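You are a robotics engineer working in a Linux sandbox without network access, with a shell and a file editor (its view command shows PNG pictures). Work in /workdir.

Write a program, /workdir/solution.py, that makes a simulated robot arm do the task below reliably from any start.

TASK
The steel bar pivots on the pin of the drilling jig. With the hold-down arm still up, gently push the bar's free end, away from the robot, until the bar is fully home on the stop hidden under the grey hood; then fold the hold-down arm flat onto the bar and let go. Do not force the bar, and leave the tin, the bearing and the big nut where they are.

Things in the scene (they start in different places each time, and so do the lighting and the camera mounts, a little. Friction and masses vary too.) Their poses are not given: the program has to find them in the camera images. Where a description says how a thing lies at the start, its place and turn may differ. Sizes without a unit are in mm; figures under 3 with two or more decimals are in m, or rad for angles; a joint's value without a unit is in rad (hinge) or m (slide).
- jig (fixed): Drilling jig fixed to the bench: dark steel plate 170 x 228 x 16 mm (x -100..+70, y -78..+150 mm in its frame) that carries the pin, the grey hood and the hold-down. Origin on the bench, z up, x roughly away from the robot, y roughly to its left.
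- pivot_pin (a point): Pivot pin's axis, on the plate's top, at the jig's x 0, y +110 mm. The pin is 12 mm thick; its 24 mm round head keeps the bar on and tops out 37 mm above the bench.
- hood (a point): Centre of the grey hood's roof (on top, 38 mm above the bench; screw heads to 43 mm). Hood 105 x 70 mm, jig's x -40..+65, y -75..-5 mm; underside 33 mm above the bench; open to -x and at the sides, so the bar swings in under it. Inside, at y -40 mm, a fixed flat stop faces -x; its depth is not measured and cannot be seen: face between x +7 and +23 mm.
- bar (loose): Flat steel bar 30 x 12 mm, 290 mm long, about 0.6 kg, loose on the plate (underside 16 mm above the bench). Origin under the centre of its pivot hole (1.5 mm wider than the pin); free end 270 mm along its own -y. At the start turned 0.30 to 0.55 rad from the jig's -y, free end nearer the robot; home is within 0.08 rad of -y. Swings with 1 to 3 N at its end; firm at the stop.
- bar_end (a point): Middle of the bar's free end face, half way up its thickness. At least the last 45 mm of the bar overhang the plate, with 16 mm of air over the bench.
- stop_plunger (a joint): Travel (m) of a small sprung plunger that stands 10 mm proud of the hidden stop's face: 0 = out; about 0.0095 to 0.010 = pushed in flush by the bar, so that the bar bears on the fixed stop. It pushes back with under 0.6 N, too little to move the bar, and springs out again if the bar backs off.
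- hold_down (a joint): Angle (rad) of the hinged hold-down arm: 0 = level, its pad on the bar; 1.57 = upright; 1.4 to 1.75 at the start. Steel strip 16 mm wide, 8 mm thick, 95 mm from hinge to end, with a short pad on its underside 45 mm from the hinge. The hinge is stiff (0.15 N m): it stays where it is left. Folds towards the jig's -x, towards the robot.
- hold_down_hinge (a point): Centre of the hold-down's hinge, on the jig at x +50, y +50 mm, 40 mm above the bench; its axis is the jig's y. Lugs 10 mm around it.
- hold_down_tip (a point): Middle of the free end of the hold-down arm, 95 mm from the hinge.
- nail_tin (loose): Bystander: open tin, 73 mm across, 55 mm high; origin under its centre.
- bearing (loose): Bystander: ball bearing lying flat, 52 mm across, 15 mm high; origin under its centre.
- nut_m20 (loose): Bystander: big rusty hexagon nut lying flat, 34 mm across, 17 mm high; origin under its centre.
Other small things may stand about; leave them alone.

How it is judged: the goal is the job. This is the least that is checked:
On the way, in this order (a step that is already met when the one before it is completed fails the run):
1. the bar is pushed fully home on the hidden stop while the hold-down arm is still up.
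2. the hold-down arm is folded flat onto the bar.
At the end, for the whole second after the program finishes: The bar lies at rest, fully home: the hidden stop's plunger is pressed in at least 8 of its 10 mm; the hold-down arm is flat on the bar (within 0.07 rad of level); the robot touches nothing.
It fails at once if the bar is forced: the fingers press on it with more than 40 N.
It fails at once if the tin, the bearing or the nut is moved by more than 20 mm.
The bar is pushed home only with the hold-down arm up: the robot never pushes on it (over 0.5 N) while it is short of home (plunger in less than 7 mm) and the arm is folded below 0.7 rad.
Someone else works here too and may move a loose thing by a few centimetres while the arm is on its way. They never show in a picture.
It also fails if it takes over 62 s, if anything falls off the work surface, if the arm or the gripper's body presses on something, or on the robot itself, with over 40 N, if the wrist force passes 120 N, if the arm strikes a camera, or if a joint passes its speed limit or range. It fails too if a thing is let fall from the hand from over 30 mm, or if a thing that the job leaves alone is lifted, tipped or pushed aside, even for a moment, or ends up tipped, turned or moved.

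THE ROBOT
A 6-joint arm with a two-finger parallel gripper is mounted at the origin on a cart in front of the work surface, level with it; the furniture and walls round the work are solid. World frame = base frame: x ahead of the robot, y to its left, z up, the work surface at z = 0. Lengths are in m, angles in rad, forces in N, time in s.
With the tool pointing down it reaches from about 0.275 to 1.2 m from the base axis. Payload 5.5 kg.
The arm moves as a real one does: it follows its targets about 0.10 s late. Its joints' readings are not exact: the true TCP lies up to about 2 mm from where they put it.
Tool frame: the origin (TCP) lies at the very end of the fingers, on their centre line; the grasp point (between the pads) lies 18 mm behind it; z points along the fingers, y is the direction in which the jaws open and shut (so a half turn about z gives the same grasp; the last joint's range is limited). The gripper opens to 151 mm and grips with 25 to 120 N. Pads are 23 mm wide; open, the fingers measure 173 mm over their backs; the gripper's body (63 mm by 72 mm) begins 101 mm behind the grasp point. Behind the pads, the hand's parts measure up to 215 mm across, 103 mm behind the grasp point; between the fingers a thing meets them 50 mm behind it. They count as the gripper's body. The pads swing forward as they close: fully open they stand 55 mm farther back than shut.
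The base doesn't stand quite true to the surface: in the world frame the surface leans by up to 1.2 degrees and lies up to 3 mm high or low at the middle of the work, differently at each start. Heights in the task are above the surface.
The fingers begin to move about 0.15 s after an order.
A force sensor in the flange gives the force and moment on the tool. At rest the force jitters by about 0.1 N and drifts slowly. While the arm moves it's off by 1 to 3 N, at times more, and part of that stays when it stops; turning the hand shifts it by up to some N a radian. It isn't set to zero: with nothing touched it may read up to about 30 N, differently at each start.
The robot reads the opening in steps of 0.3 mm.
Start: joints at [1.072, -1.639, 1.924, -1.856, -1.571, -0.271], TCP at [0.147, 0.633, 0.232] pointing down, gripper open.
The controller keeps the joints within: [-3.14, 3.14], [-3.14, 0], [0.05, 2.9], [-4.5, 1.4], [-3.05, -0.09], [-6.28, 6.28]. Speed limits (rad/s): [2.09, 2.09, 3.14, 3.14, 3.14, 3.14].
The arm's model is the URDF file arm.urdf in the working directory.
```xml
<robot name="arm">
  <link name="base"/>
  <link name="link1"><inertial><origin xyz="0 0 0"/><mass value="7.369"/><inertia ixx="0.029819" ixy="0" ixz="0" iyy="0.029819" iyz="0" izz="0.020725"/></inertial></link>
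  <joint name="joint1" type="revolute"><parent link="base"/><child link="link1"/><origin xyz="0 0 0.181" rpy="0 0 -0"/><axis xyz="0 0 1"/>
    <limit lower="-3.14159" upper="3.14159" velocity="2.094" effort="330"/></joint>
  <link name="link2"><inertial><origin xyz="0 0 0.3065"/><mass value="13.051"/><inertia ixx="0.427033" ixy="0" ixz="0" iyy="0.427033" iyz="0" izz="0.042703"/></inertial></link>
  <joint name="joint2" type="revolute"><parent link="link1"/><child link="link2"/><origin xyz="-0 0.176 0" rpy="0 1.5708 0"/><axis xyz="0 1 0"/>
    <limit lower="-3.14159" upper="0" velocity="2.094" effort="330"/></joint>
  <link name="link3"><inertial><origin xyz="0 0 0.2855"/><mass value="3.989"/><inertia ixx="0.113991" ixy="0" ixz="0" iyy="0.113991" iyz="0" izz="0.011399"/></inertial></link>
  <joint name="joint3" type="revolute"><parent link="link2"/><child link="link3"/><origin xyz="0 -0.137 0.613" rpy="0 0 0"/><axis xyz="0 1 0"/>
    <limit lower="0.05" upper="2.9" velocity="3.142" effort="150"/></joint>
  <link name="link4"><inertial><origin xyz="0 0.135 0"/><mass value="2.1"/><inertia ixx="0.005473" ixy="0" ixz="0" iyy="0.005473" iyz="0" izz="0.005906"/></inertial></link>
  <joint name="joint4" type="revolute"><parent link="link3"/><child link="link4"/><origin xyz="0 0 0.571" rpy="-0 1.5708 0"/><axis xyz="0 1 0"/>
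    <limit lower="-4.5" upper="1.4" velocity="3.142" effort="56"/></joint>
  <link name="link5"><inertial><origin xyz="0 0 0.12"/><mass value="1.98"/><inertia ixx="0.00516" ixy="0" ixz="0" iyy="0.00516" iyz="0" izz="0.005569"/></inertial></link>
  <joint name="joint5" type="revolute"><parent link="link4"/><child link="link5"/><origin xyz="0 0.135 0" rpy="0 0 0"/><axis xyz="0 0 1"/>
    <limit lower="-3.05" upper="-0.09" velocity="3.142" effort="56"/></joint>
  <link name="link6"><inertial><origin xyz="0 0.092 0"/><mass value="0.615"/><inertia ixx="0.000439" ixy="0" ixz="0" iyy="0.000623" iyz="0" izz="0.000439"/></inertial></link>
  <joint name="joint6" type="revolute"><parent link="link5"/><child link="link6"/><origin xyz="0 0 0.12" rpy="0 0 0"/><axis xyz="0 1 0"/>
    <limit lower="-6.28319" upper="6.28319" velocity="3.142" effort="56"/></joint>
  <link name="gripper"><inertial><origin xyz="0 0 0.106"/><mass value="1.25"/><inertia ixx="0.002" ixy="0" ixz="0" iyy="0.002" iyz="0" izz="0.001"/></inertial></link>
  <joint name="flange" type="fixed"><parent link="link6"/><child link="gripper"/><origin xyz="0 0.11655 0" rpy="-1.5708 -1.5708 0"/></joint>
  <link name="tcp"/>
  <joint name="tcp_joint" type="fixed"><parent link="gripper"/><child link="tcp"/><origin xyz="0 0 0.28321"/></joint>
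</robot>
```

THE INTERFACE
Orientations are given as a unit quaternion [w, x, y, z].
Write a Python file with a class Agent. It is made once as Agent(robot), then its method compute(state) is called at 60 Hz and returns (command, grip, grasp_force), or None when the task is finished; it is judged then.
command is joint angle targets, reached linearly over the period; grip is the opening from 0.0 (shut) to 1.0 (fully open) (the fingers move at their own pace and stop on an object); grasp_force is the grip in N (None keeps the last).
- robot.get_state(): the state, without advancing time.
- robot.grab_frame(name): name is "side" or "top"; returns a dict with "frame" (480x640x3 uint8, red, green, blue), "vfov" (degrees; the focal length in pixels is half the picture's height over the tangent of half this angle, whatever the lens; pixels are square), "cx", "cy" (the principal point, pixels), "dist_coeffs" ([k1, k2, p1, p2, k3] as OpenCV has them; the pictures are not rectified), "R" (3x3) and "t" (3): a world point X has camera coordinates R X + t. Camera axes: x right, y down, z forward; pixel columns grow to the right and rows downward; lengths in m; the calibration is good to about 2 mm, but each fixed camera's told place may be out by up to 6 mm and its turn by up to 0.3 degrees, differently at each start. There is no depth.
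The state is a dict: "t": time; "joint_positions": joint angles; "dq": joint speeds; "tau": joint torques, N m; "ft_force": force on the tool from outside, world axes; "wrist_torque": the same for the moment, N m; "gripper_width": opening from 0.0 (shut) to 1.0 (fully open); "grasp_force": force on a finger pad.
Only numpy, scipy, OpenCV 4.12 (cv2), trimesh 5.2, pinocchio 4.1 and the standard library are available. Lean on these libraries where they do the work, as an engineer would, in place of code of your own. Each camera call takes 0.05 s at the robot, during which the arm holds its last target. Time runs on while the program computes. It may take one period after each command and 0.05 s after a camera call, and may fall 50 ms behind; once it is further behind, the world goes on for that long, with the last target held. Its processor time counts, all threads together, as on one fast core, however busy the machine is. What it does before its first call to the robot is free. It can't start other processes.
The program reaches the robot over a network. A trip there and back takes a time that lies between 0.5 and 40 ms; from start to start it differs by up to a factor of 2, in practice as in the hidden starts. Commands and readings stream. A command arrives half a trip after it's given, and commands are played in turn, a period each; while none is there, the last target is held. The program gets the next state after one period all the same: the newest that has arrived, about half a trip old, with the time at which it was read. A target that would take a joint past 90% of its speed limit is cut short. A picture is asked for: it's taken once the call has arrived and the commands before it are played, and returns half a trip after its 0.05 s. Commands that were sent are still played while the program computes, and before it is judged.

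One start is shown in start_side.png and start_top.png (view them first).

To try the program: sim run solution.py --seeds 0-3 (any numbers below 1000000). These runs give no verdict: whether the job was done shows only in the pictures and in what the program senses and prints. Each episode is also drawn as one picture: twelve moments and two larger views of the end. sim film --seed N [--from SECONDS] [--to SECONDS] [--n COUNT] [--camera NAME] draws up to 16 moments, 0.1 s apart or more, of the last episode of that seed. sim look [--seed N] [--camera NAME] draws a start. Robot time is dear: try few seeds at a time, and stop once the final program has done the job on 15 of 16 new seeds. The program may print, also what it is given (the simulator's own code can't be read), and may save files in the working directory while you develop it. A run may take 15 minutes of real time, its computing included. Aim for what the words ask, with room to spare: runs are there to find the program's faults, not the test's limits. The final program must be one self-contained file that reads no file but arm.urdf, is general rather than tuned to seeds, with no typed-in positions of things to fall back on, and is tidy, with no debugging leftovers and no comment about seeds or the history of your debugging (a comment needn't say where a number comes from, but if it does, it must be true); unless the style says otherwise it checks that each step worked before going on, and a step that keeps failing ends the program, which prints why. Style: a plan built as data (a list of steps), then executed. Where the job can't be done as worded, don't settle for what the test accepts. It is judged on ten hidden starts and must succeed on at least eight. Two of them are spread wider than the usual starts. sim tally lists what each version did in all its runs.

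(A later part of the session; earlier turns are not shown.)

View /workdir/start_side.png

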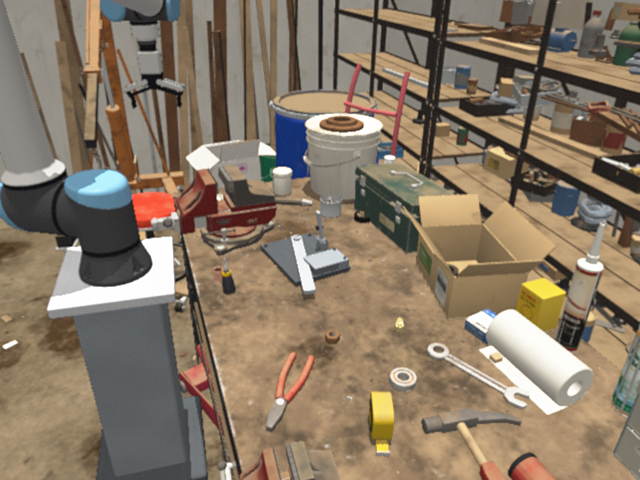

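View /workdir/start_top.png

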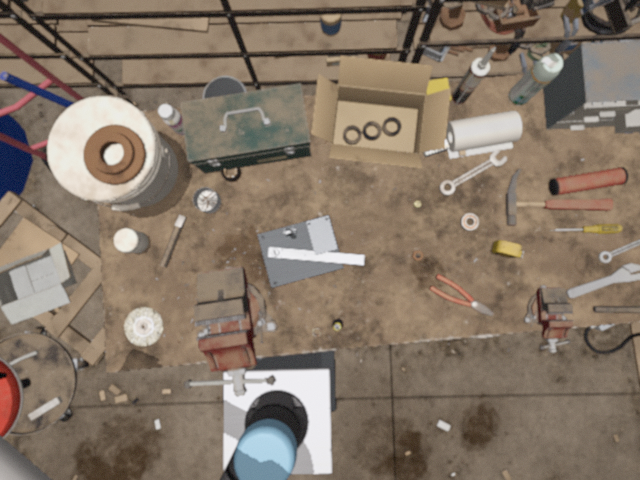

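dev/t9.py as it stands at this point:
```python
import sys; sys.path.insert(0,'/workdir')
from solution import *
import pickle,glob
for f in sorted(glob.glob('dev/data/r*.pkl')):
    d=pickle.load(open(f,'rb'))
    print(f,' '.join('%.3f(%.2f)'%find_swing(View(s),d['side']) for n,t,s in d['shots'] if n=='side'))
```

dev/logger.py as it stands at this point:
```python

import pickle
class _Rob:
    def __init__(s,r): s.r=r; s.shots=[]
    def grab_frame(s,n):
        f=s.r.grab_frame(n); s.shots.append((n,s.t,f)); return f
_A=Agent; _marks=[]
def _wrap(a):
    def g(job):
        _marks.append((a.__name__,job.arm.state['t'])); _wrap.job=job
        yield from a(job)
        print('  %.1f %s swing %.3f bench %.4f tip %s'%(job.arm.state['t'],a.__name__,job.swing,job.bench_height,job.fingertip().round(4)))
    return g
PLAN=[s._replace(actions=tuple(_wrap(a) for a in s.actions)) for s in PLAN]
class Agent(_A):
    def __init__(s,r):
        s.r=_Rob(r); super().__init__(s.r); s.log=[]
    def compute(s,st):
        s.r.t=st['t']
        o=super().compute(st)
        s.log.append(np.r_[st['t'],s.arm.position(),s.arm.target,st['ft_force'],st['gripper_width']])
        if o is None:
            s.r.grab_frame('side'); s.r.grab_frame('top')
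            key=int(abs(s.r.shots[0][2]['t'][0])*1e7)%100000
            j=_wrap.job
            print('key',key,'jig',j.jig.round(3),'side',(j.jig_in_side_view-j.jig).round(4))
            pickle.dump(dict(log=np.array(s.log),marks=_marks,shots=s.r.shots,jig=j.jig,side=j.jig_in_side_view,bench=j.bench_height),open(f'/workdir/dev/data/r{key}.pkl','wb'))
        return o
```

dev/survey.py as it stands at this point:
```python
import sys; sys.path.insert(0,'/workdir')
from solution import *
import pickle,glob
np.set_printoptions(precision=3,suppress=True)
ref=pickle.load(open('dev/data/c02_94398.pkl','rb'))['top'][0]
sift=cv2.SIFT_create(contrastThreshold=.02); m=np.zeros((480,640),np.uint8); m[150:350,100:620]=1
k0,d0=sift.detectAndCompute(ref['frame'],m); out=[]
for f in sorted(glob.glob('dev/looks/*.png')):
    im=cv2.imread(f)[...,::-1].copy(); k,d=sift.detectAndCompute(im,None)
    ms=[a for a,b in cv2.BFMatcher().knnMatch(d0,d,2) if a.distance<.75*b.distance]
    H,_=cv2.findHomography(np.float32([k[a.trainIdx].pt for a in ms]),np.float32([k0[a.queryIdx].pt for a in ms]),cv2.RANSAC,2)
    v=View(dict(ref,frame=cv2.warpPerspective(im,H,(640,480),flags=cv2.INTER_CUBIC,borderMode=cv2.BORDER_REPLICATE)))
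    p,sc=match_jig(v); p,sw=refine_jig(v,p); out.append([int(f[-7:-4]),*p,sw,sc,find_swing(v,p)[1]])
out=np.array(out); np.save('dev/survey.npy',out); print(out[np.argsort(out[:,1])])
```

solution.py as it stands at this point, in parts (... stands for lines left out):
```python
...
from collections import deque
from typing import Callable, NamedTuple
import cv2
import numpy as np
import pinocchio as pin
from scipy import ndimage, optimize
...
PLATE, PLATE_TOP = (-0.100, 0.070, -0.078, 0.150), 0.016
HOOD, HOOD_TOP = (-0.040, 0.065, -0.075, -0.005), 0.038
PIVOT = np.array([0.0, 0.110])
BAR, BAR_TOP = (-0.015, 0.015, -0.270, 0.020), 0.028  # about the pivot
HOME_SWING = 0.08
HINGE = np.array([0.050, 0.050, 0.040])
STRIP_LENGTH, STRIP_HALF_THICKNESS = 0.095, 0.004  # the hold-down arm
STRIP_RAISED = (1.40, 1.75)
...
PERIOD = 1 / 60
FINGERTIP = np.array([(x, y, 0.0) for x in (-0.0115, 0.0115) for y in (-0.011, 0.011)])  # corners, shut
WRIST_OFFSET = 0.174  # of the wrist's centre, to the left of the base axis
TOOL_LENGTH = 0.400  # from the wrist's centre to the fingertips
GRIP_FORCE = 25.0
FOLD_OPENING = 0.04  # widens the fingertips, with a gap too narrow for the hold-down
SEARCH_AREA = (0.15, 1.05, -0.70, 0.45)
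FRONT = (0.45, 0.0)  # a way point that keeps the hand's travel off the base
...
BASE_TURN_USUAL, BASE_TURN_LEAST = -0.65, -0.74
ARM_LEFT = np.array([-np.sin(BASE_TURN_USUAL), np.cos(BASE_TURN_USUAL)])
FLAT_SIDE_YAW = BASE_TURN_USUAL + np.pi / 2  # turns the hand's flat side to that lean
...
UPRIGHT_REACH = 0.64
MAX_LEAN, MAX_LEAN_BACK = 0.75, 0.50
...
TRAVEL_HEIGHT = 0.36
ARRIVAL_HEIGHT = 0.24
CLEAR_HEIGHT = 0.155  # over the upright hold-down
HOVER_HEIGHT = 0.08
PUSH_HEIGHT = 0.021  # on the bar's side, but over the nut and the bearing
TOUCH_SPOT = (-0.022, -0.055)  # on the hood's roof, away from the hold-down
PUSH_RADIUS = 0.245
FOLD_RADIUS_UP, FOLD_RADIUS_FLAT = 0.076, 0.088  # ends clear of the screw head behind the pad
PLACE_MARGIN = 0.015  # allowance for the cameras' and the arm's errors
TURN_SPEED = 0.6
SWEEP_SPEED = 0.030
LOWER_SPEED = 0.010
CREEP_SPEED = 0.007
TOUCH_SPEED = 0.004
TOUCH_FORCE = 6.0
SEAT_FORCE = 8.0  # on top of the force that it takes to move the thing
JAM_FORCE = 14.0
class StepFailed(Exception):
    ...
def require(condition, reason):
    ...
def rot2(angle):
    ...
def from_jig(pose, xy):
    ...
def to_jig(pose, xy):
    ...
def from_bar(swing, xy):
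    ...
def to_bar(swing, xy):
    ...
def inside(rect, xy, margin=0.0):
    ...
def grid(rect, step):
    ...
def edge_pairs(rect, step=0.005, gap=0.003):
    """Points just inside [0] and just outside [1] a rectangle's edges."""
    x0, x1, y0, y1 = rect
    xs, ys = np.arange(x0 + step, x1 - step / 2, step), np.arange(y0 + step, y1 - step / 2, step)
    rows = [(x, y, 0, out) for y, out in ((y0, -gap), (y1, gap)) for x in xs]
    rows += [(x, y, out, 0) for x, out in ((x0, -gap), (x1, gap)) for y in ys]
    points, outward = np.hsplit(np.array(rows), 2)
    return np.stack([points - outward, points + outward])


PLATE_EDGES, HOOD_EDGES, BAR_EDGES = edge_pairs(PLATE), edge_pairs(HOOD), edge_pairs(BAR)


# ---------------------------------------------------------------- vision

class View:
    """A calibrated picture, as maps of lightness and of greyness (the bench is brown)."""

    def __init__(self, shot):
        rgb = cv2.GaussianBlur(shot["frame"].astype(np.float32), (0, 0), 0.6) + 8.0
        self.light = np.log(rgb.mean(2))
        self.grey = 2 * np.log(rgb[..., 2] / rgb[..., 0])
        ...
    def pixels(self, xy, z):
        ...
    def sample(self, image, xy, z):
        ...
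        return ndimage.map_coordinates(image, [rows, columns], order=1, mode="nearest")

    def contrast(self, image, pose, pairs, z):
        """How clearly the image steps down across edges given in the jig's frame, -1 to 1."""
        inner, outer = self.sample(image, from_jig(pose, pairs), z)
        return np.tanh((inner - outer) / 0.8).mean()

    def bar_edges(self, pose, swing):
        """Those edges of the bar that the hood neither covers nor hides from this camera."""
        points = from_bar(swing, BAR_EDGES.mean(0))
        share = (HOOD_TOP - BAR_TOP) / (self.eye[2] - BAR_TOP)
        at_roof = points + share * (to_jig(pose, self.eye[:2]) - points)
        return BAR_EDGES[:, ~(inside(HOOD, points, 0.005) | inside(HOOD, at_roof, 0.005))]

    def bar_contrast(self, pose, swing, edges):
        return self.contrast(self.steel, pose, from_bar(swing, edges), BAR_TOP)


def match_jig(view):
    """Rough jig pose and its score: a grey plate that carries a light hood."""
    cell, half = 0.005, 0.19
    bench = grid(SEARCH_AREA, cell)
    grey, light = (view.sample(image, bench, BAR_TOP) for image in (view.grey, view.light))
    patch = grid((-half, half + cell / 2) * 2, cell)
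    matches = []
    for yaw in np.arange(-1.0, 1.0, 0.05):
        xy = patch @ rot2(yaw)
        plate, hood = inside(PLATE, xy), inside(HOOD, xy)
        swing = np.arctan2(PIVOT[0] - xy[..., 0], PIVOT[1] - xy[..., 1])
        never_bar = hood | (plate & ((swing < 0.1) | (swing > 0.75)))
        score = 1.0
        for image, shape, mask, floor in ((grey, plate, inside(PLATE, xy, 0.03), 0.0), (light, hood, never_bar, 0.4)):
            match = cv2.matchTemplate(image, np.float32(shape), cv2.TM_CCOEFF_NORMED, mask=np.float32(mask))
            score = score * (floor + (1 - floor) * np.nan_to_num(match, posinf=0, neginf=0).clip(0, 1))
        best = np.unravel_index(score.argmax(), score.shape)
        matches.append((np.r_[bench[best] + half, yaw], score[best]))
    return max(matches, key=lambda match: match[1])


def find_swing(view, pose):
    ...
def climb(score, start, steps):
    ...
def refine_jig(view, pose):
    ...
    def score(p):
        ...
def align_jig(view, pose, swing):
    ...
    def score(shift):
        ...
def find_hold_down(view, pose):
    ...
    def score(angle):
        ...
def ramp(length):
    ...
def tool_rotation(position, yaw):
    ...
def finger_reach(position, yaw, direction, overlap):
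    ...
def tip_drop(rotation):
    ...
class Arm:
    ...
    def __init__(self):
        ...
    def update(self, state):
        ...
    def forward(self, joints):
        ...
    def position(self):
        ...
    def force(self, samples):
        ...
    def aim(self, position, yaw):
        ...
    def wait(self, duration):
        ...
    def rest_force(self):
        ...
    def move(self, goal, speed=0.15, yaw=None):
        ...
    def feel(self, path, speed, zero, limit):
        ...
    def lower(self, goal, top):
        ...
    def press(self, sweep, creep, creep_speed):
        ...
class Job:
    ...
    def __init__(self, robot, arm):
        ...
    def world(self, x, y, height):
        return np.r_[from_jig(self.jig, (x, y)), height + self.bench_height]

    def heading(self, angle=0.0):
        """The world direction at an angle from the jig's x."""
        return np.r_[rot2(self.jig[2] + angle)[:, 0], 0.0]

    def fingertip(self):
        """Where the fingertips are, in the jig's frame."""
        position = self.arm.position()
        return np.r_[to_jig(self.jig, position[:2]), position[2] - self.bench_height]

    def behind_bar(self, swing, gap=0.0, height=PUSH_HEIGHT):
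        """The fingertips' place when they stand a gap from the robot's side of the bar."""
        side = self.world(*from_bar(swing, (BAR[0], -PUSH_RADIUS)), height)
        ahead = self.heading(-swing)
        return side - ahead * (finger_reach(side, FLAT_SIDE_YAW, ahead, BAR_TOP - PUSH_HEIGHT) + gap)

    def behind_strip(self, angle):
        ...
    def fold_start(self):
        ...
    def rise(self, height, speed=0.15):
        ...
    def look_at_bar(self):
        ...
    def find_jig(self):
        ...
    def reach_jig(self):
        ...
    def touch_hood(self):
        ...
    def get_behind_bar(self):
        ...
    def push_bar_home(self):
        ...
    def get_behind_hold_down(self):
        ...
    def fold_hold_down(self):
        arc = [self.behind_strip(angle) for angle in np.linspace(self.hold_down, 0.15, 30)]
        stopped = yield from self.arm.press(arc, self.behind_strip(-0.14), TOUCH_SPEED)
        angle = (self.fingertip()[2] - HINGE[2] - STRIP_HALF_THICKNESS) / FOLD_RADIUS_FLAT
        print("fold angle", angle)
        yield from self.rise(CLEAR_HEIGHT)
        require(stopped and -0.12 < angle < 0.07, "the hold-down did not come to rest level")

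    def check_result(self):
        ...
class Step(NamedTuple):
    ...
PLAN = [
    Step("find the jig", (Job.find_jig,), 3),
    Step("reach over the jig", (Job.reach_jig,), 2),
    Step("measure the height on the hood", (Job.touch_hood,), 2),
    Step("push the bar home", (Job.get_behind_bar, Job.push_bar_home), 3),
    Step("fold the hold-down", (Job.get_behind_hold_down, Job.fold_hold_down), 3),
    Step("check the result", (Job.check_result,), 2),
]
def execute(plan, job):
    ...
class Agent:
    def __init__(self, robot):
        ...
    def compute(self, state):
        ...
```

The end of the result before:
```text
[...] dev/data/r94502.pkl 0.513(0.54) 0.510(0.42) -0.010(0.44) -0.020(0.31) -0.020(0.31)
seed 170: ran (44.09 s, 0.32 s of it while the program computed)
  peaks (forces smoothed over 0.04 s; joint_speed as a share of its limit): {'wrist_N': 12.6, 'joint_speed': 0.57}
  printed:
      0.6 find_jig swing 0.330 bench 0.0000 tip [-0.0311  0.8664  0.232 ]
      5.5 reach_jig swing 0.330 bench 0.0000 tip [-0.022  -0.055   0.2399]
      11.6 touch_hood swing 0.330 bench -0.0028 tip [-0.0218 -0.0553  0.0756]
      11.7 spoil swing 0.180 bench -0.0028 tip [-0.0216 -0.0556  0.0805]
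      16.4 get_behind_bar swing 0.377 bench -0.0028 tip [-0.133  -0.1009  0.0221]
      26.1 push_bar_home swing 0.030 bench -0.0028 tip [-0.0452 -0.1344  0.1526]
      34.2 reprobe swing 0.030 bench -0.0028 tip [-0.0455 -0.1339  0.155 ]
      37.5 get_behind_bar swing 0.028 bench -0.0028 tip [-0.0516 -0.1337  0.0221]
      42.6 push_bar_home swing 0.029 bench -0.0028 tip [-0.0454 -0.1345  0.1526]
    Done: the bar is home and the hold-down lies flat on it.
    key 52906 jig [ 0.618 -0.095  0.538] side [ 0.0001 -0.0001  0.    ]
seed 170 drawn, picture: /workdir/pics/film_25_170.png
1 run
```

```bash
cd /workdir; python3 - <<'E'
import sys; sys.path.insert(0,'/workdir')
from solution import *
import pickle
d=pickle.load(open('dev/data/r52906.pkl','rb')); cs=[]
for n,t,f in d['shots']:
    if n!='side': continue
    v=View(f); sw,c=find_swing(v,d['side']); print(t,sw,c)
    o=v.pixels(from_jig(d['jig'],np.array([[-.03,-.03]])),.04)[0].astype(int)-55
    im=cv2.resize(f['frame'][o[1]:o[1]+110,o[0]:o[0]+110,::-1],None,fx=4,fy=4,interpolation=cv2.INTER_CUBIC)
    for u in v.pixels(from_jig(d['side'],from_bar(sw,BAR_EDGES.mean(0))),BAR_TOP): cv2.circle(im,tuple(((u-o+.5)*4).astype(int)),1,(0,0,255),-1)
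    cs.append(im)
cv2.imwrite('dev/plot.png',np.hstack(cs[:4]))
L=d['log']; np.set_printoptions(precision=4,suppress=True)
for a,b in ((21.5,24.2),(38.5,40.8)):
    m=(L[:,0]>a)&(L[:,0]<b); print(np.c_[L[m,0],to_jig(d['jig'],L[m,1:3])[:,0],(L[m,7:9]-L[m][0,7:9])@rot2(d['jig'][2])[:,0]][::6])
E
```

View /workdir/dev/plot.png

```text
0.0 0.333186595886625 0.40236434
12.5 0.3315571381825622 0.2976974
13.1667 0.3720453021668219 0.22671531
13.8333 0.3767422030832962 0.21688716
26.1083 0.029784345532394296 0.2236064
34.875 0.027777574132138518 0.2201695
42.575 0.02927826620889209 0.22418547
42.575 0.02972187423475995 0.22384593
[[ 21.5083  -0.0548   0.    ]
 [ 21.6083  -0.0541  -0.2083]
 [ 21.7083  -0.0535  -0.0566]
 [ 21.8083  -0.0528  -0.0108]
 [ 21.9083  -0.0521  -0.1876]
 [ 22.0083  -0.0514  -0.1106]
 [ 22.1083  -0.0507  -0.3266]
 [ 22.2083  -0.05    -0.0918]
 [ 22.3083  -0.0494   0.1138]
 [ 22.4083  -0.0487  -0.0657]
 [ 22.5083  -0.048   -0.1208]
 [ 22.6083  -0.0473   0.1672]
 [ 22.7083  -0.0466  -0.0942]
 [ 22.8083  -0.0459   0.2683]
 [ 22.9083  -0.0452  -0.1243]
 [ 23.0083  -0.0446  -0.2687]
 [ 23.1083  -0.0439   0.0671]
 [ 23.2083  -0.0432   0.075 ]
 [ 23.3083  -0.0425  -0.082 ]
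 [ 23.4083  -0.0418  -0.5978]
 [ 23.5083  -0.0411  -0.3905]
 [ 23.6083  -0.0404  -0.3257]
 [ 23.7083  -0.0398  -2.4301]
 [ 23.8083  -0.0394  -5.3219]
 [ 23.9083  -0.0391  -8.9902]
 [ 24.0083  -0.0388 -11.5614]
 [ 24.1083  -0.0387 -12.2927]]
[[ 38.5083  -0.0513   0.    ]
 [ 38.6083  -0.0507  -0.0648]
 [ 38.7083  -0.05    -0.0144]
 [ 38.8083  -0.0493  -0.4263]
 [ 38.9083  -0.0486   0.4501]
 [ 39.0083  -0.0479   0.4983]
 [ 39.1083  -0.0472   0.1727]
 [ 39.2083  -0.0465   0.0278]
 [ 39.3083  -0.0458   0.061 ]
 [ 39.4083  -0.0451  -0.119 ]
 [ 39.5083  -0.0444   0.021 ]
 [ 39.6083  -0.0437  -0.021 ]
 [ 39.7083  -0.043    0.052 ]
 [ 39.8083  -0.0423  -0.041 ]
 [ 39.9083  -0.0416  -0.1301]
 [ 40.0083  -0.0409  -0.2178]
 [ 40.1083  -0.0403  -0.7106]
 [ 40.2083  -0.0397  -3.5185]
 [ 40.3083  -0.0393  -6.0862]
 [ 40.4083  -0.039   -9.661 ]
 [ 40.5083  -0.0388 -11.7551]
 [ 40.6083  -0.0388 -12.005 ]
 [ 40.7083  -0.0387 -12.0272]]
```

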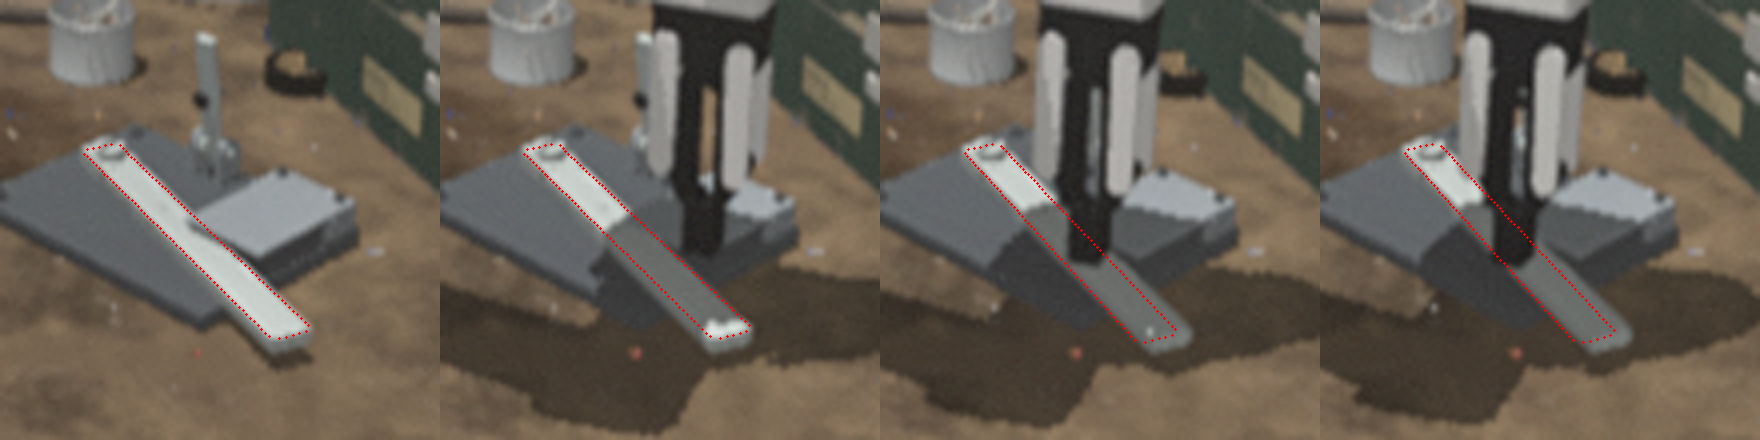

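```bash
cd /workdir; python3 - <<'E'
s=open('solution.py').read()
def rep(a,b):
    global s
    assert s.count(a)==1,a
    s=s.replace(a,b)
def between(a,b,new):
    global s
    i=s.index(a); j=s.index(b,i); s=s[:i]+new+s[j:]
between("    def bar_edges","    def bar_contrast",'''    def seen_higher(self, pose, points, z, higher_z):
        """Where the lines of sight to points (jig's frame) at height z cross a higher level."""
        return points + (higher_z - z) / (self.eye[2] - z) * (to_jig(pose, self.eye[:2]) - points)

    def bar_edges(self, pose, swing):
        """Point pairs across the bar's silhouette, at the level of its top, where the hood hides neither."""
        inner, outer = from_bar(swing, BAR_EDGES)
        below = self.seen_higher(pose, outer, PLATE_TOP, BAR_TOP)
        facing_camera = ((below - outer) * (outer - inner)).sum(1, keepdims=True) > 0
        pairs = np.stack([inner, np.where(facing_camera, below, outer)])
        hidden = inside(HOOD, pairs, 0.002) | inside(HOOD, self.seen_higher(pose, pairs, BAR_TOP, HOOD_TOP), 0.002)
        return to_bar(swing, pairs[:, ~hidden.any(0)])

''')
rep('        print("fold angle", angle)\n','')
between("    def fingertip","    def behind_bar","")
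rep("(self.fingertip()[2] - HINGE[2]","(self.arm.position()[2] - self.bench_height - HINGE[2]")
open('solution.py','w').write(s)
E
sed -i 's/job.fingertip().round(4)/np.r_[to_jig(job.jig,job.arm.position()[:2]),job.arm.position()[2]-job.bench_height].round(4)/' dev/logger.py
cat > dev/t9.py <<'E'
import sys; sys.path.insert(0,'/workdir')
from solution import *
import pickle,glob
np.set_printoptions(precision=4,suppress=True)
for f in sorted(glob.glob('dev/data/[rc]*.pkl')):
    d=pickle.load(open(f,'rb')); S=d['shots'] if 'shots' in d else [('top',0,d['top'][0]),('side',0,d['side'][0])]
    v=View(S[0][2]); p,sw=refine_jig(v,match_jig(v)[0]); s=View(S[1][2]); ps=align_jig(s,p,sw)
    print(f[9:],(ps-p)[:2],'hd %.2f %.2f'%(find_hold_down(v,p),find_hold_down(s,ps)),'%.3f |'%sw,' '.join('%.3f(%.2f)'%find_swing(View(s),ps) for n,t,s in S if n=='side'),'| top end %.3f'%find_swing(View(S[-1][2]),p)[0] if len(S)>2 else '')
E
python3 dev/t9.py
```

```text
c00_10618.pkl [ 0.0064 -0.0241] hd 1.52 1.50 0.413 | 0.414(0.58) 
c01_40957.pkl [-0.0069  0.0017] hd 1.69 1.71 0.554 | 0.554(0.62) 
c02_94398.pkl [-0.0001 -0.0067] hd 1.54 1.52 0.423 | 0.424(0.61) 
c03_94502.pkl [-0.0034  0.0041] hd 1.56 1.56 0.515 | 0.514(0.60) 
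c04_81241.pkl [-0.0012  0.008 ] hd 1.56 1.57 0.492 | 0.497(0.62) 
c05_74414.pkl [ 0.0024 -0.0025] hd 1.56 1.57 0.430 | 0.432(0.65) 
c06_74213.pkl [0.0053 0.0091] hd 1.44 1.42 0.341 | 0.348(0.67) 
c07_29601.pkl [-0.0058  0.0084] hd 1.48 1.50 0.485 | 0.487(0.56) 
c08_19502.pkl [-0.0005 -0.0133] hd 1.48 1.48 0.490 | 0.495(0.72) 
c09_35906.pkl [-0.0142 -0.0015] hd 1.44 1.42 0.534 | 0.535(0.63) 
c10_17668.pkl [-0.0016  0.0081] hd 1.61 1.63 0.467 | 0.476(0.53) 
c11_86558.pkl [0.008  0.0039] hd 1.61 1.63 0.423 | 0.426(0.58) 
r10618.pkl [ 0.0063 -0.0241] hd 1.52 1.50 0.413 | 0.414(0.58) 0.412(0.19) 0.021(0.49) 0.022(0.48) 0.022(0.48) | top end 0.018
r19178.pkl [-0.0097 -0.0014] hd 1.52 1.52 0.398 | 0.400(0.61) 0.399(0.59) -0.002(0.58) -0.003(0.54) -0.004(0.54) | top end 0.006
r20799.pkl [-0.0048 -0.0042] hd 1.44 1.44 0.448 | 0.451(0.62) 0.454(0.64) 0.031(0.71) 0.031(0.58) 0.031(0.58) | top end 0.027
r36190.pkl [-0.0084  0.0007] hd 1.44 1.40 0.496 | 0.497(0.70) 0.498(0.68) -0.008(0.72) -0.008(0.62) -0.008(0.62) | top end -0.001
r40957.pkl [-0.0069  0.0017] hd 1.69 1.71 0.554 | 0.554(0.62) 0.549(0.54) -0.032(0.41) -0.038(0.46) | top end -0.029
r52906.pkl [0.001  0.0003] hd 1.44 1.42 0.328 | 0.331(0.58) 0.337(0.52) 0.343(0.47) 0.341(0.40) 0.045(0.44) 0.044(0.43) 0.045(0.44) 0.045(0.44) | top end 0.029
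r63851.pkl [-0.004  -0.0156] hd 1.54 1.52 0.315 | 0.312(0.56) 0.321(0.49) -0.008(0.51) -0.009(0.45) -0.009(0.45) | top end 0.001
r65931.pkl [0.0067 0.0037] hd 1.48 1.46 0.324 | 0.324(0.71) 0.328(0.49) 0.025(0.63) 0.022(0.58) 0.022(0.58) | top end 0.025
r71701.pkl [0.0061 0.004 ] hd 1.71 1.71 0.507 | 0.506(0.61) 0.505(0.35) -0.017(0.51) -0.015(0.47) -0.015(0.48) | top end -0.001
r94087.pkl [0.0072 0.0084] hd 1.40 1.40 0.343 | 0.348(0.71) 0.348(0.69) 0.042(0.52) 0.044(0.53) 0.044(0.53) | top end 0.045
r94502.pkl [-0.0035  0.0042] hd 1.56 1.56 0.515 | 0.514(0.60) 0.510(0.50) -0.018(0.53) -0.018(0.43) -0.018(0.43) | top end -0.014
```

```bash
cd /workdir; python3 - <<'E'
s=open('solution.py').read()
def between(a,b,new):
    global s
    i=s.index(a); j=s.index(b,i); s=s[:i]+new+s[j:]
between("        score = 1.0\n","        best = np","""        # Shadows spoil lightness more than greyness, so lightness has the smaller say.
        score = correlate(grey, plate, inside(PLATE, xy, 0.03)) * (0.4 + 0.6 * correlate(light, hood, never_bar))
""")
s=s.replace('''def match_jig(view):''','''def correlate(image, shape, mask):
    """How well a shape matches at each place in an image, 0 to 1."""
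    match = cv2.matchTemplate(image, np.float32(shape), cv2.TM_CCOEFF_NORMED, mask=np.float32(mask))
    return np.nan_to_num(match, posinf=0, neginf=0).clip(0, 1)


def match_jig(view):''')
s=s.replace('''    """A calibrated picture, as maps of lightness and of greyness (the bench is brown)."""''','''    """A calibrated picture, as maps of lightness, of greyness (the bench is brown) and of both."""''')
open('solution.py','w').write(s)
E
python3 dev/survey.py >/dev/null; python3 -c "
import numpy as np; s=np.load('dev/survey.npy'); print(s.min(0),s.max(0))"; awk 'length>120' solution.py; sim run solution.py --seeds 1000-1003; sim run solution.py --seeds 1004-1007
```

```text
[100.           0.48494612  -0.31802425  -0.41917647   0.29842375
   0.59417289   0.37000167] [ 1.79000000e+02  6.67232154e-01 -3.79206782e-03  5.89280759e-01
  5.52272520e-01  8.30961347e-01  5.57345212e-01]
seed 1000: ran (43.39 s, 0.41 s of it while the program computed)
  peaks (forces smoothed over 0.04 s; joint_speed as a share of its limit): {'wrist_N': 14.9, 'joint_speed': 0.57}
  printed:
    Done: the bar is home and the hold-down lies flat on it.
seed 1001: ran (42.42 s, 0.33 s of it while the program computed)
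  peaks (forces smoothed over 0.04 s; joint_speed as a share of its limit): {'wrist_N': 13.04, 'joint_speed': 0.57}
  printed:
    Done: the bar is home and the hold-down lies flat on it.
seed 1002: ran (42.15 s, 0.32 s of it while the program computed)
  peaks (forces smoothed over 0.04 s; joint_speed as a share of its limit): {'wrist_N': 15.87, 'joint_speed': 0.57}
  printed:
    Done: the bar is home and the hold-down lies flat on it.
seed 1003: ran (44.82 s, 0.34 s of it while the program computed)
  peaks (forces smoothed over 0.04 s; joint_speed as a share of its limit): {'wrist_N': 13.53, 'joint_speed': 0.57}
  printed:
    Done: the bar is home and the hold-down lies flat on it.
seed 1000 drawn, picture: /workdir/pics/film_29_1000.png
seed 1001 drawn, picture: /workdir/pics/film_29_1001.png
seed 1002 drawn, picture: /workdir/pics/film_29_1002.png
seed 1003 drawn, picture: /workdir/pics/film_29_1003.png
4 run
seed 1004: ran (45.53 s, 0.31 s of it while the program computed)
  peaks (forces smoothed over 0.04 s; joint_speed as a share of its limit): {'wrist_N': 12.8, 'joint_speed': 0.57}
  printed:
    Done: the bar is home and the hold-down lies flat on it.
seed 1005: ran (46.26 s, 0.49 s of it while the program computed)
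  peaks (forces smoothed over 0.04 s; joint_speed as a share of its limit): {'wrist_N': 15.81, 'joint_speed': 0.57}
  printed:
    Done: the bar is home and the hold-down lies flat on it.
seed 1006: ran (42.93 s, 0.5 s of it while the program computed)
  peaks (forces smoothed over 0.04 s; joint_speed as a share of its limit): {'wrist_N': 14.44, 'joint_speed': 0.57}
  printed:
    Done: the bar is home and the hold-down lies flat on it.
seed 1007: ran (44.68 s, 0.47 s of it while the program computed)
  peaks (forces smoothed over 0.04 s; joint_speed as a share of its limit): {'wrist_N': 15.92, 'joint_speed': 0.57}
  printed:
    Done: the bar is home and the hold-down lies flat on it.
seed 1004 drawn, picture: /workdir/pics/film_33_1004.png
seed 1005 drawn, picture: /workdir/pics/film_33_1005.png
seed 1006 drawn, picture: /workdir/pics/film_33_1006.png
seed 1007 drawn, picture: /workdir/pics/film_33_1007.png
4 run
```

```bash
cd /workdir; cat > dev/ends.py <<'E'
import cv2,glob,sys,numpy as np
r=[]
for s in sys.argv[1:]:
    im=cv2.imread(sorted(glob.glob(f'pics/film_*_{s}.png'))[-1]); R=lambda a,sz:cv2.resize(a,sz,interpolation=cv2.INTER_CUBIC)
    a=R(im[75:205,105:225],(300,325)); b=R(im[675+150:675+410,600+210:600+450],(300,325)); c=R(im[675+150:675+310,200:430][:,:],(380,325))
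    t=np.hstack([a,b,c]); t=cv2.convertScaleAbs(t,alpha=1.5); cv2.putText(t,s,(5,20),0,.7,(0,255,255),2); r.append(t)
cv2.imwrite('dev/plot.png',np.vstack([np.hstack(r[i:i+2]) for i in range(0,len(r),2)]))
E
python3 dev/ends.py $(seq 1000 1007)
```

View /workdir/dev/plot.png

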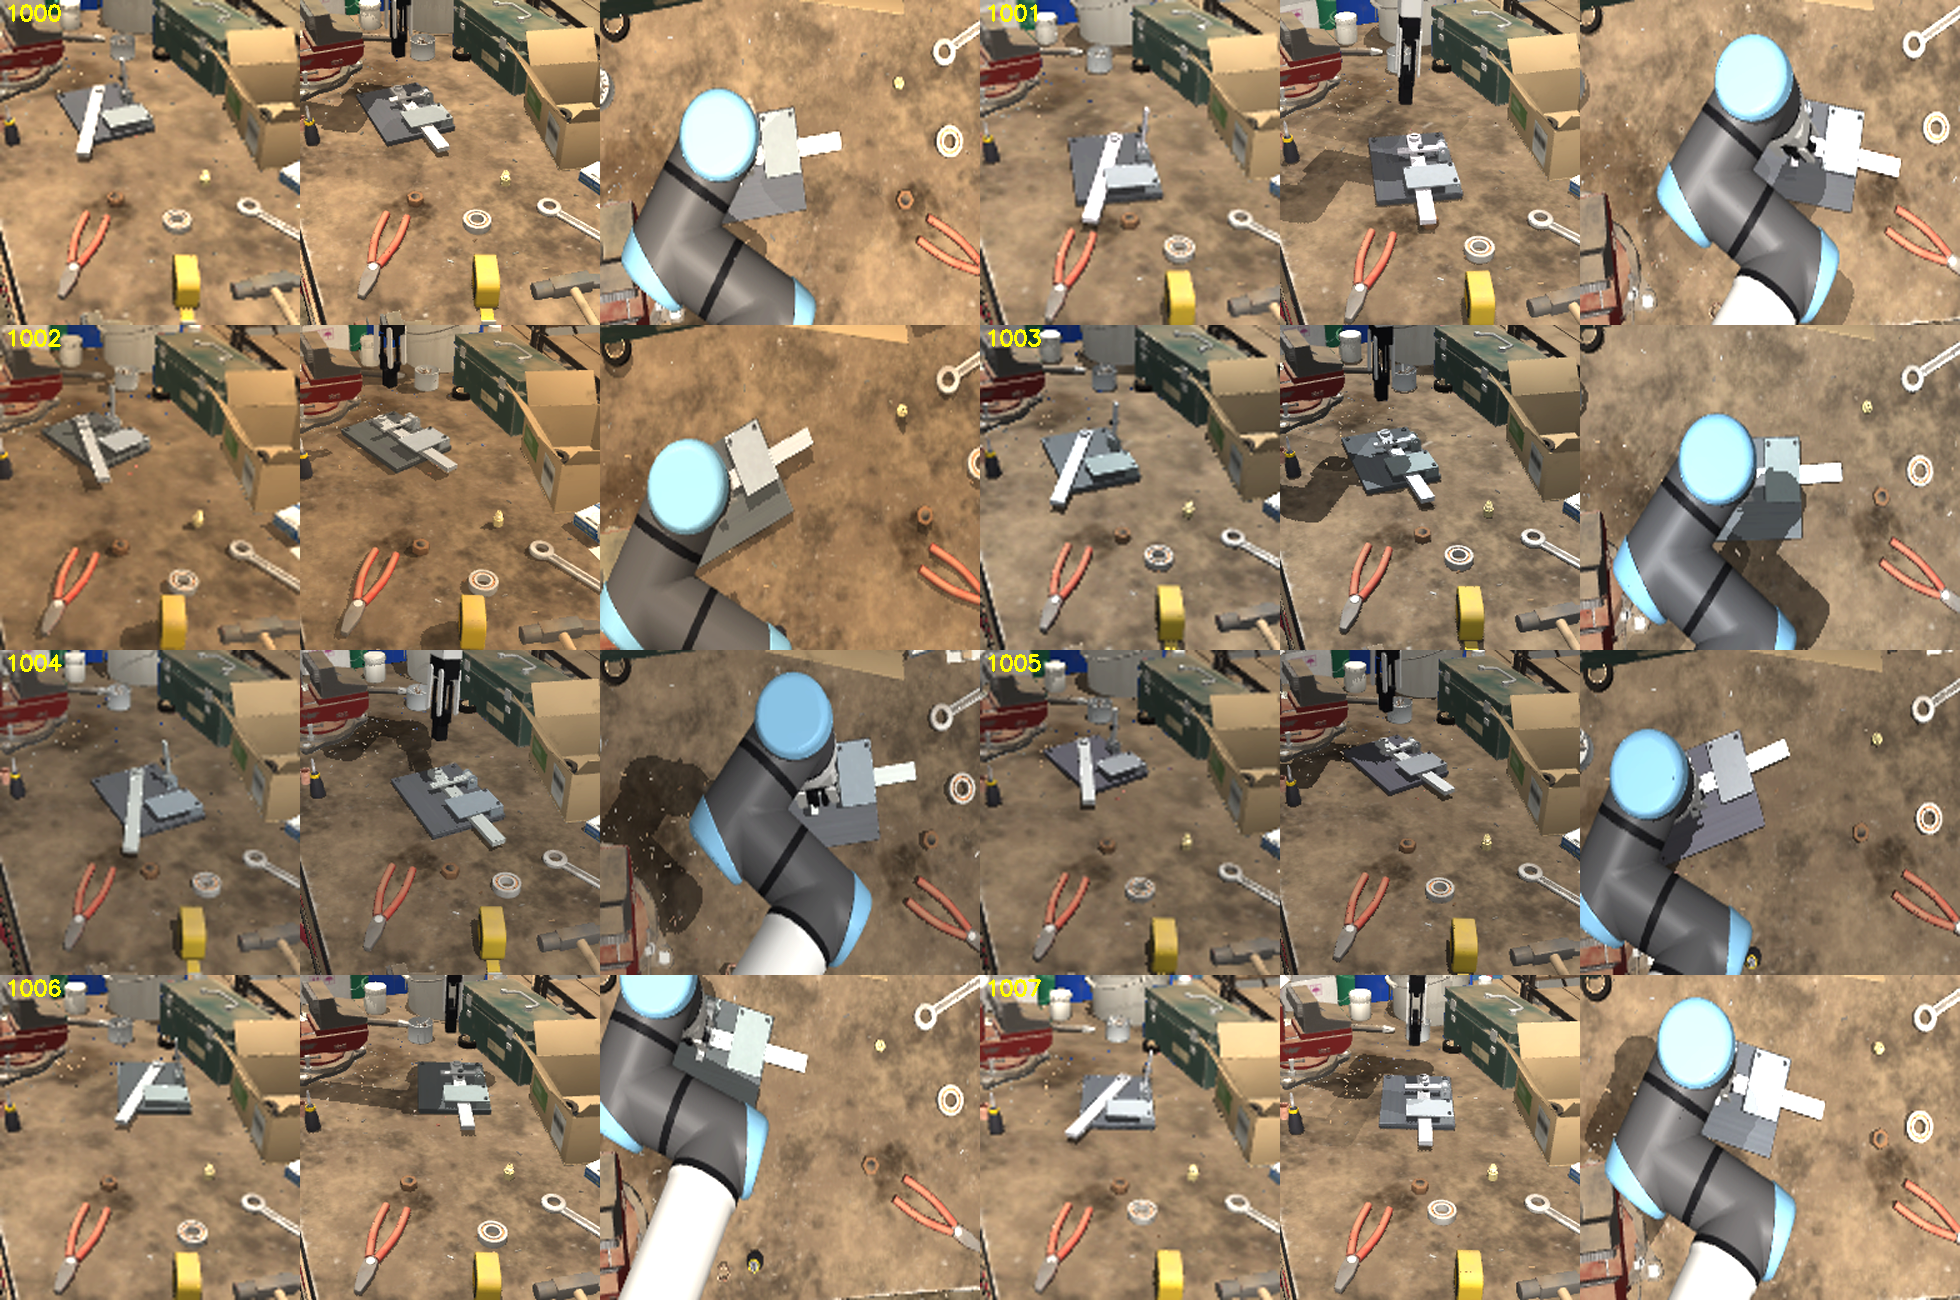

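```bash
cd /workdir; p=$(sim film --seed 1001 --from 17 --to 27 --n 6 --camera side | awk '/picture/{print $2}'); cp $p dev/side.png; sim run solution.py --seeds 1008-1011 | grep -v drawn; sim run solution.py --seeds 1012-1015 | grep -v drawn; python3 dev/ends.py $(seq 1008 1015); sim tally
```

View /workdir/dev/side.png

View /workdir/dev/plot.png

```text
seed 1008: ran (43.93 s, 0.34 s of it while the program computed)
  peaks (forces smoothed over 0.04 s; joint_speed as a share of its limit): {'wrist_N': 14.91, 'joint_speed': 0.57}
  printed:
    Done: the bar is home and the hold-down lies flat on it.
seed 1009: ran (45.92 s, 0.34 s of it while the program computed)
  peaks (forces smoothed over 0.04 s; joint_speed as a share of its limit): {'wrist_N': 15.33, 'joint_speed': 0.57}
  printed:
    Done: the bar is home and the hold-down lies flat on it.
seed 1010: ran (42.91 s, 0.51 s of it while the program computed)
  peaks (forces smoothed over 0.04 s; joint_speed as a share of its limit): {'wrist_N': 14.4, 'joint_speed': 0.57}
  printed:
    Done: the bar is home and the hold-down lies flat on it.
seed 1011: ran (40.83 s, 0.44 s of it while the program computed)
  peaks (forces smoothed over 0.04 s; joint_speed as a share of its limit): {'wrist_N': 16.38, 'joint_speed': 0.57}
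  printed:
    Done: the bar is home and the hold-down lies flat on it.
4 run
seed 1012: ran (42.63 s, 0.44 s of it while the program computed)
  peaks (forces smoothed over 0.04 s; joint_speed as a share of its limit): {'wrist_N': 15.19, 'joint_speed': 0.57}
  printed:
    Done: the bar is home and the hold-down lies flat on it.
seed 1013: ran (46.53 s, 0.45 s of it while the program computed)
  peaks (forces smoothed over 0.04 s; joint_speed as a share of its limit): {'wrist_N': 15.18, 'joint_speed': 0.57}
  printed:
    Done: the bar is home and the hold-down lies flat on it.
seed 1014: ran (43.44 s, 0.4 s of it while the program computed)
  peaks (forces smoothed over 0.04 s; joint_speed as a share of its limit): {'wrist_N': 14.87, 'joint_speed': 0.57}
  printed:
    Done: the bar is home and the hold-down lies flat on it.
seed 1015: ran (42.34 s, 0.3 s of it while the program computed)
  peaks (forces smoothed over 0.04 s; joint_speed as a share of its limit): {'wrist_N': 13.32, 'joint_speed': 0.57}
  printed:
    Done: the bar is home and the hold-down lies flat on it.
4 run
version 1, dev/capture.py: 2 runs, on seeds 0-1; peak wrist force 0 N, highest fall 0 mm, largest shift of a thing to be left alone 1 mm
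version 2, dev/capture.py: 10 runs, on seeds 2-11; peak wrist force 0 N, highest fall 0 mm, largest shift of a thing to be left alone 1 mm
version 3, dev/logged.py: 1 runs, on seeds 0; peak wrist force 23 N, highest fall 0 mm, largest shift of a thing to be left alone 1 mm
version 4, dev/logged.py: 1 runs, on seeds 0; peak wrist force 19 N, highest fall 0 mm, largest shift of a thing to be left alone 1 mm
version 5, dev/logged.py: 2 runs, on seeds 1-2; peak wrist force 16 N, highest fall 0 mm, largest shift of a thing to be left alone 1 mm
version 6, dev/logged.py: 4 runs, on seeds 107,116,151,178; peak wrist force 58 N, highest fall 0 mm, largest shift of a thing to be left alone 2 mm
version 7, dev/logged.py: 4 runs, on seeds 113,151,156,164; peak wrist force 16 N, highest fall 0 mm, largest shift of a thing to be left alone 1 mm
version 8, dev/logged.py: 1 runs, on seeds 170; peak wrist force 13 N, highest fall 0 mm, largest shift of a thing to be left alone 0 mm
version 9, solution.py as it stands: 16 runs, on seeds 1000-1015; peak wrist force 16 N, highest fall 0 mm, largest shift of a thing to be left alone 2 mm
```

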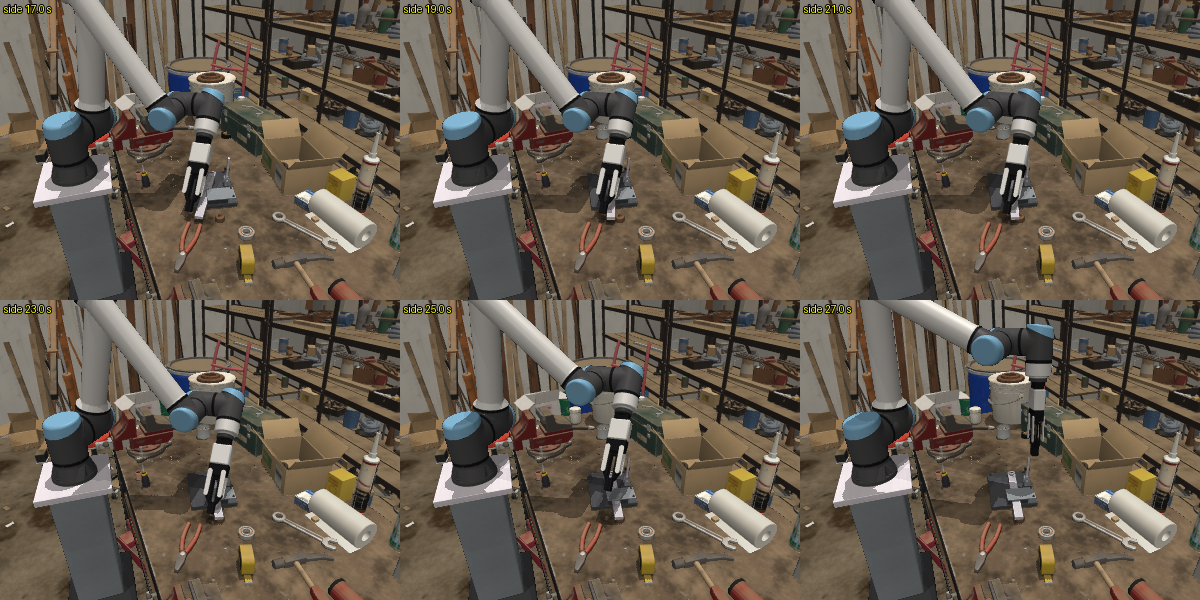

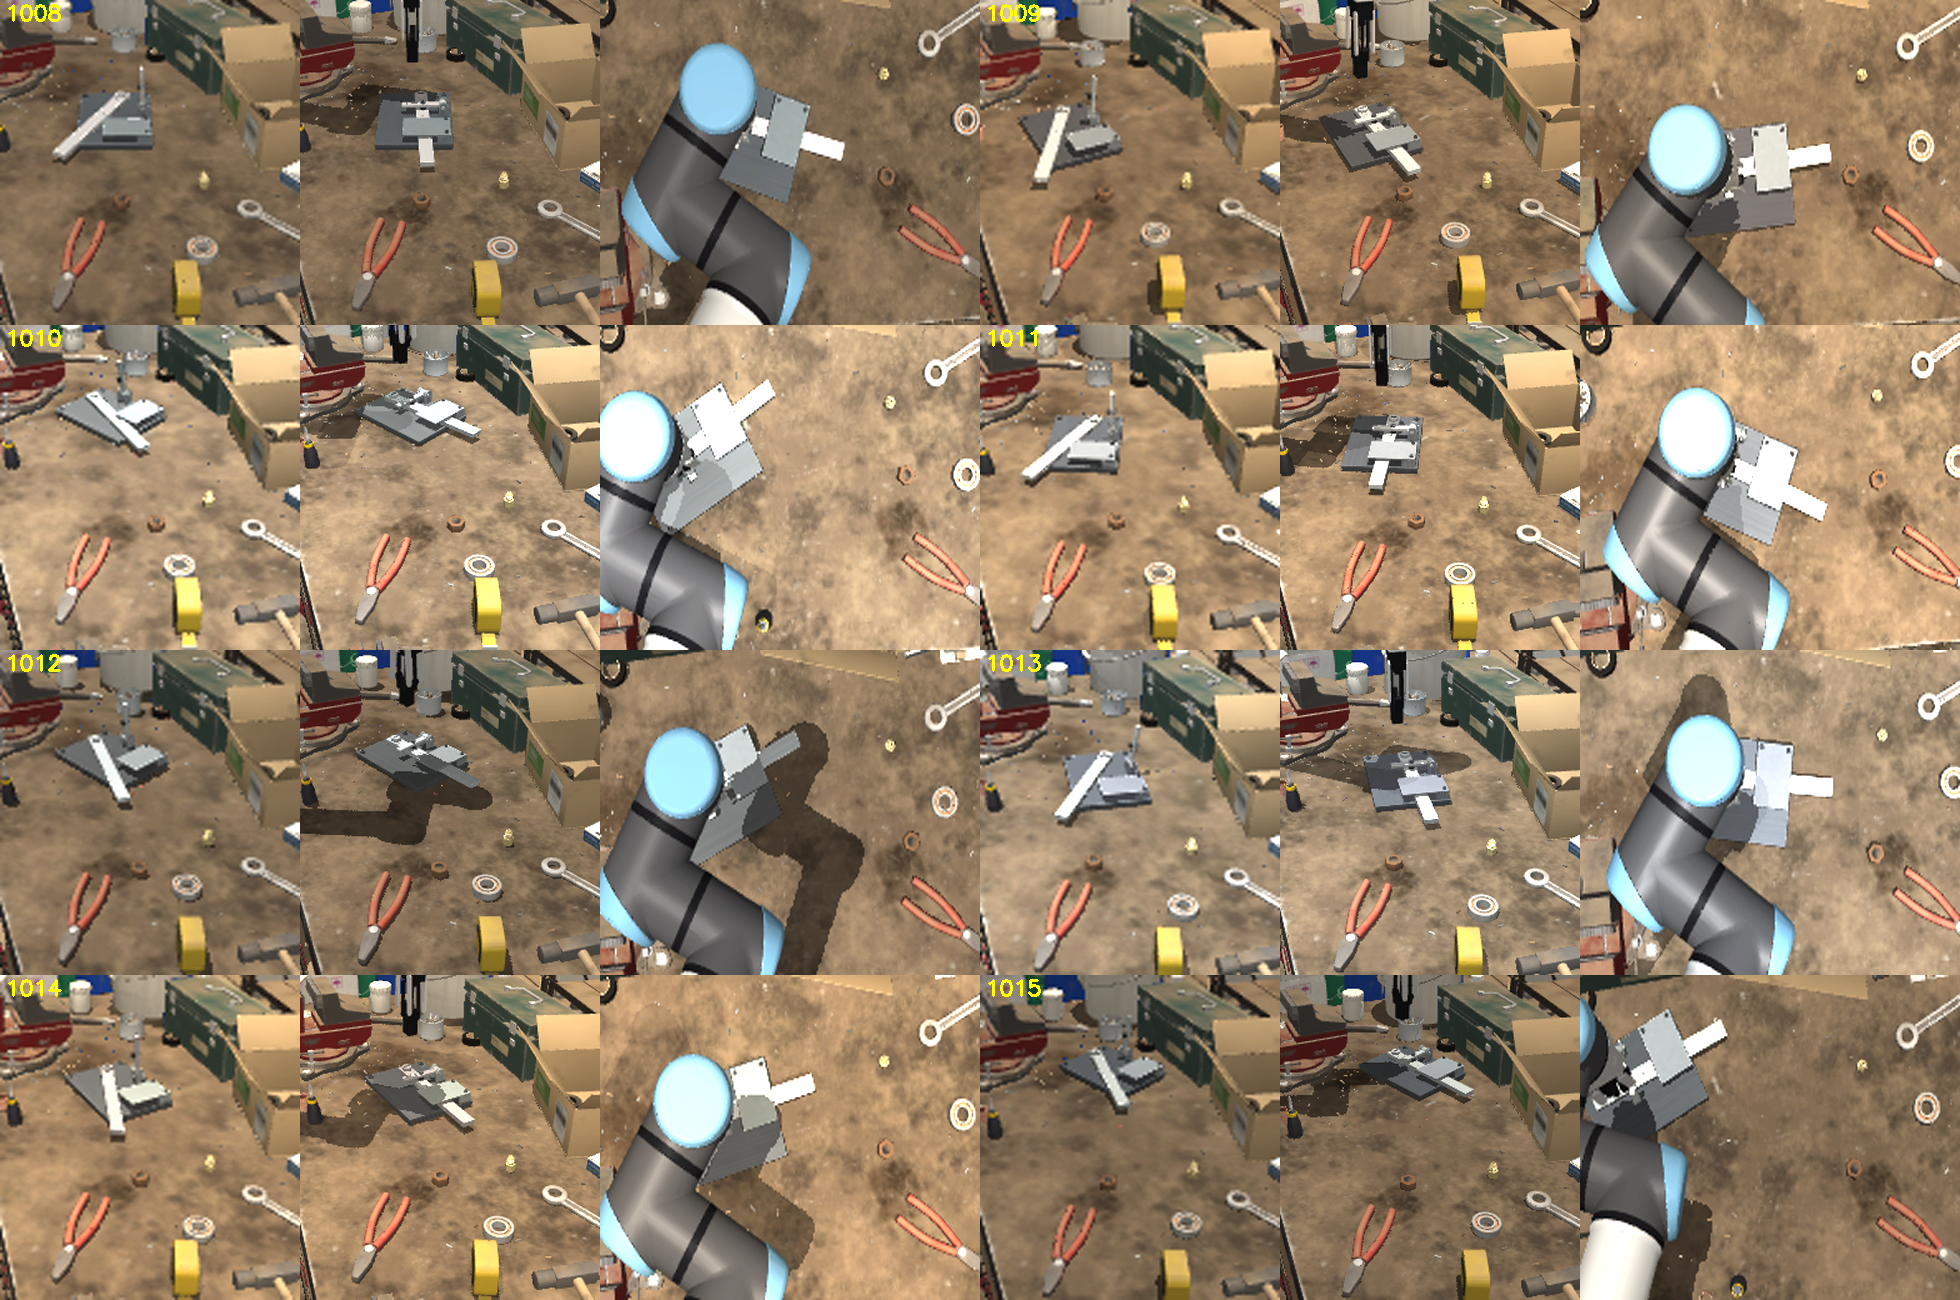

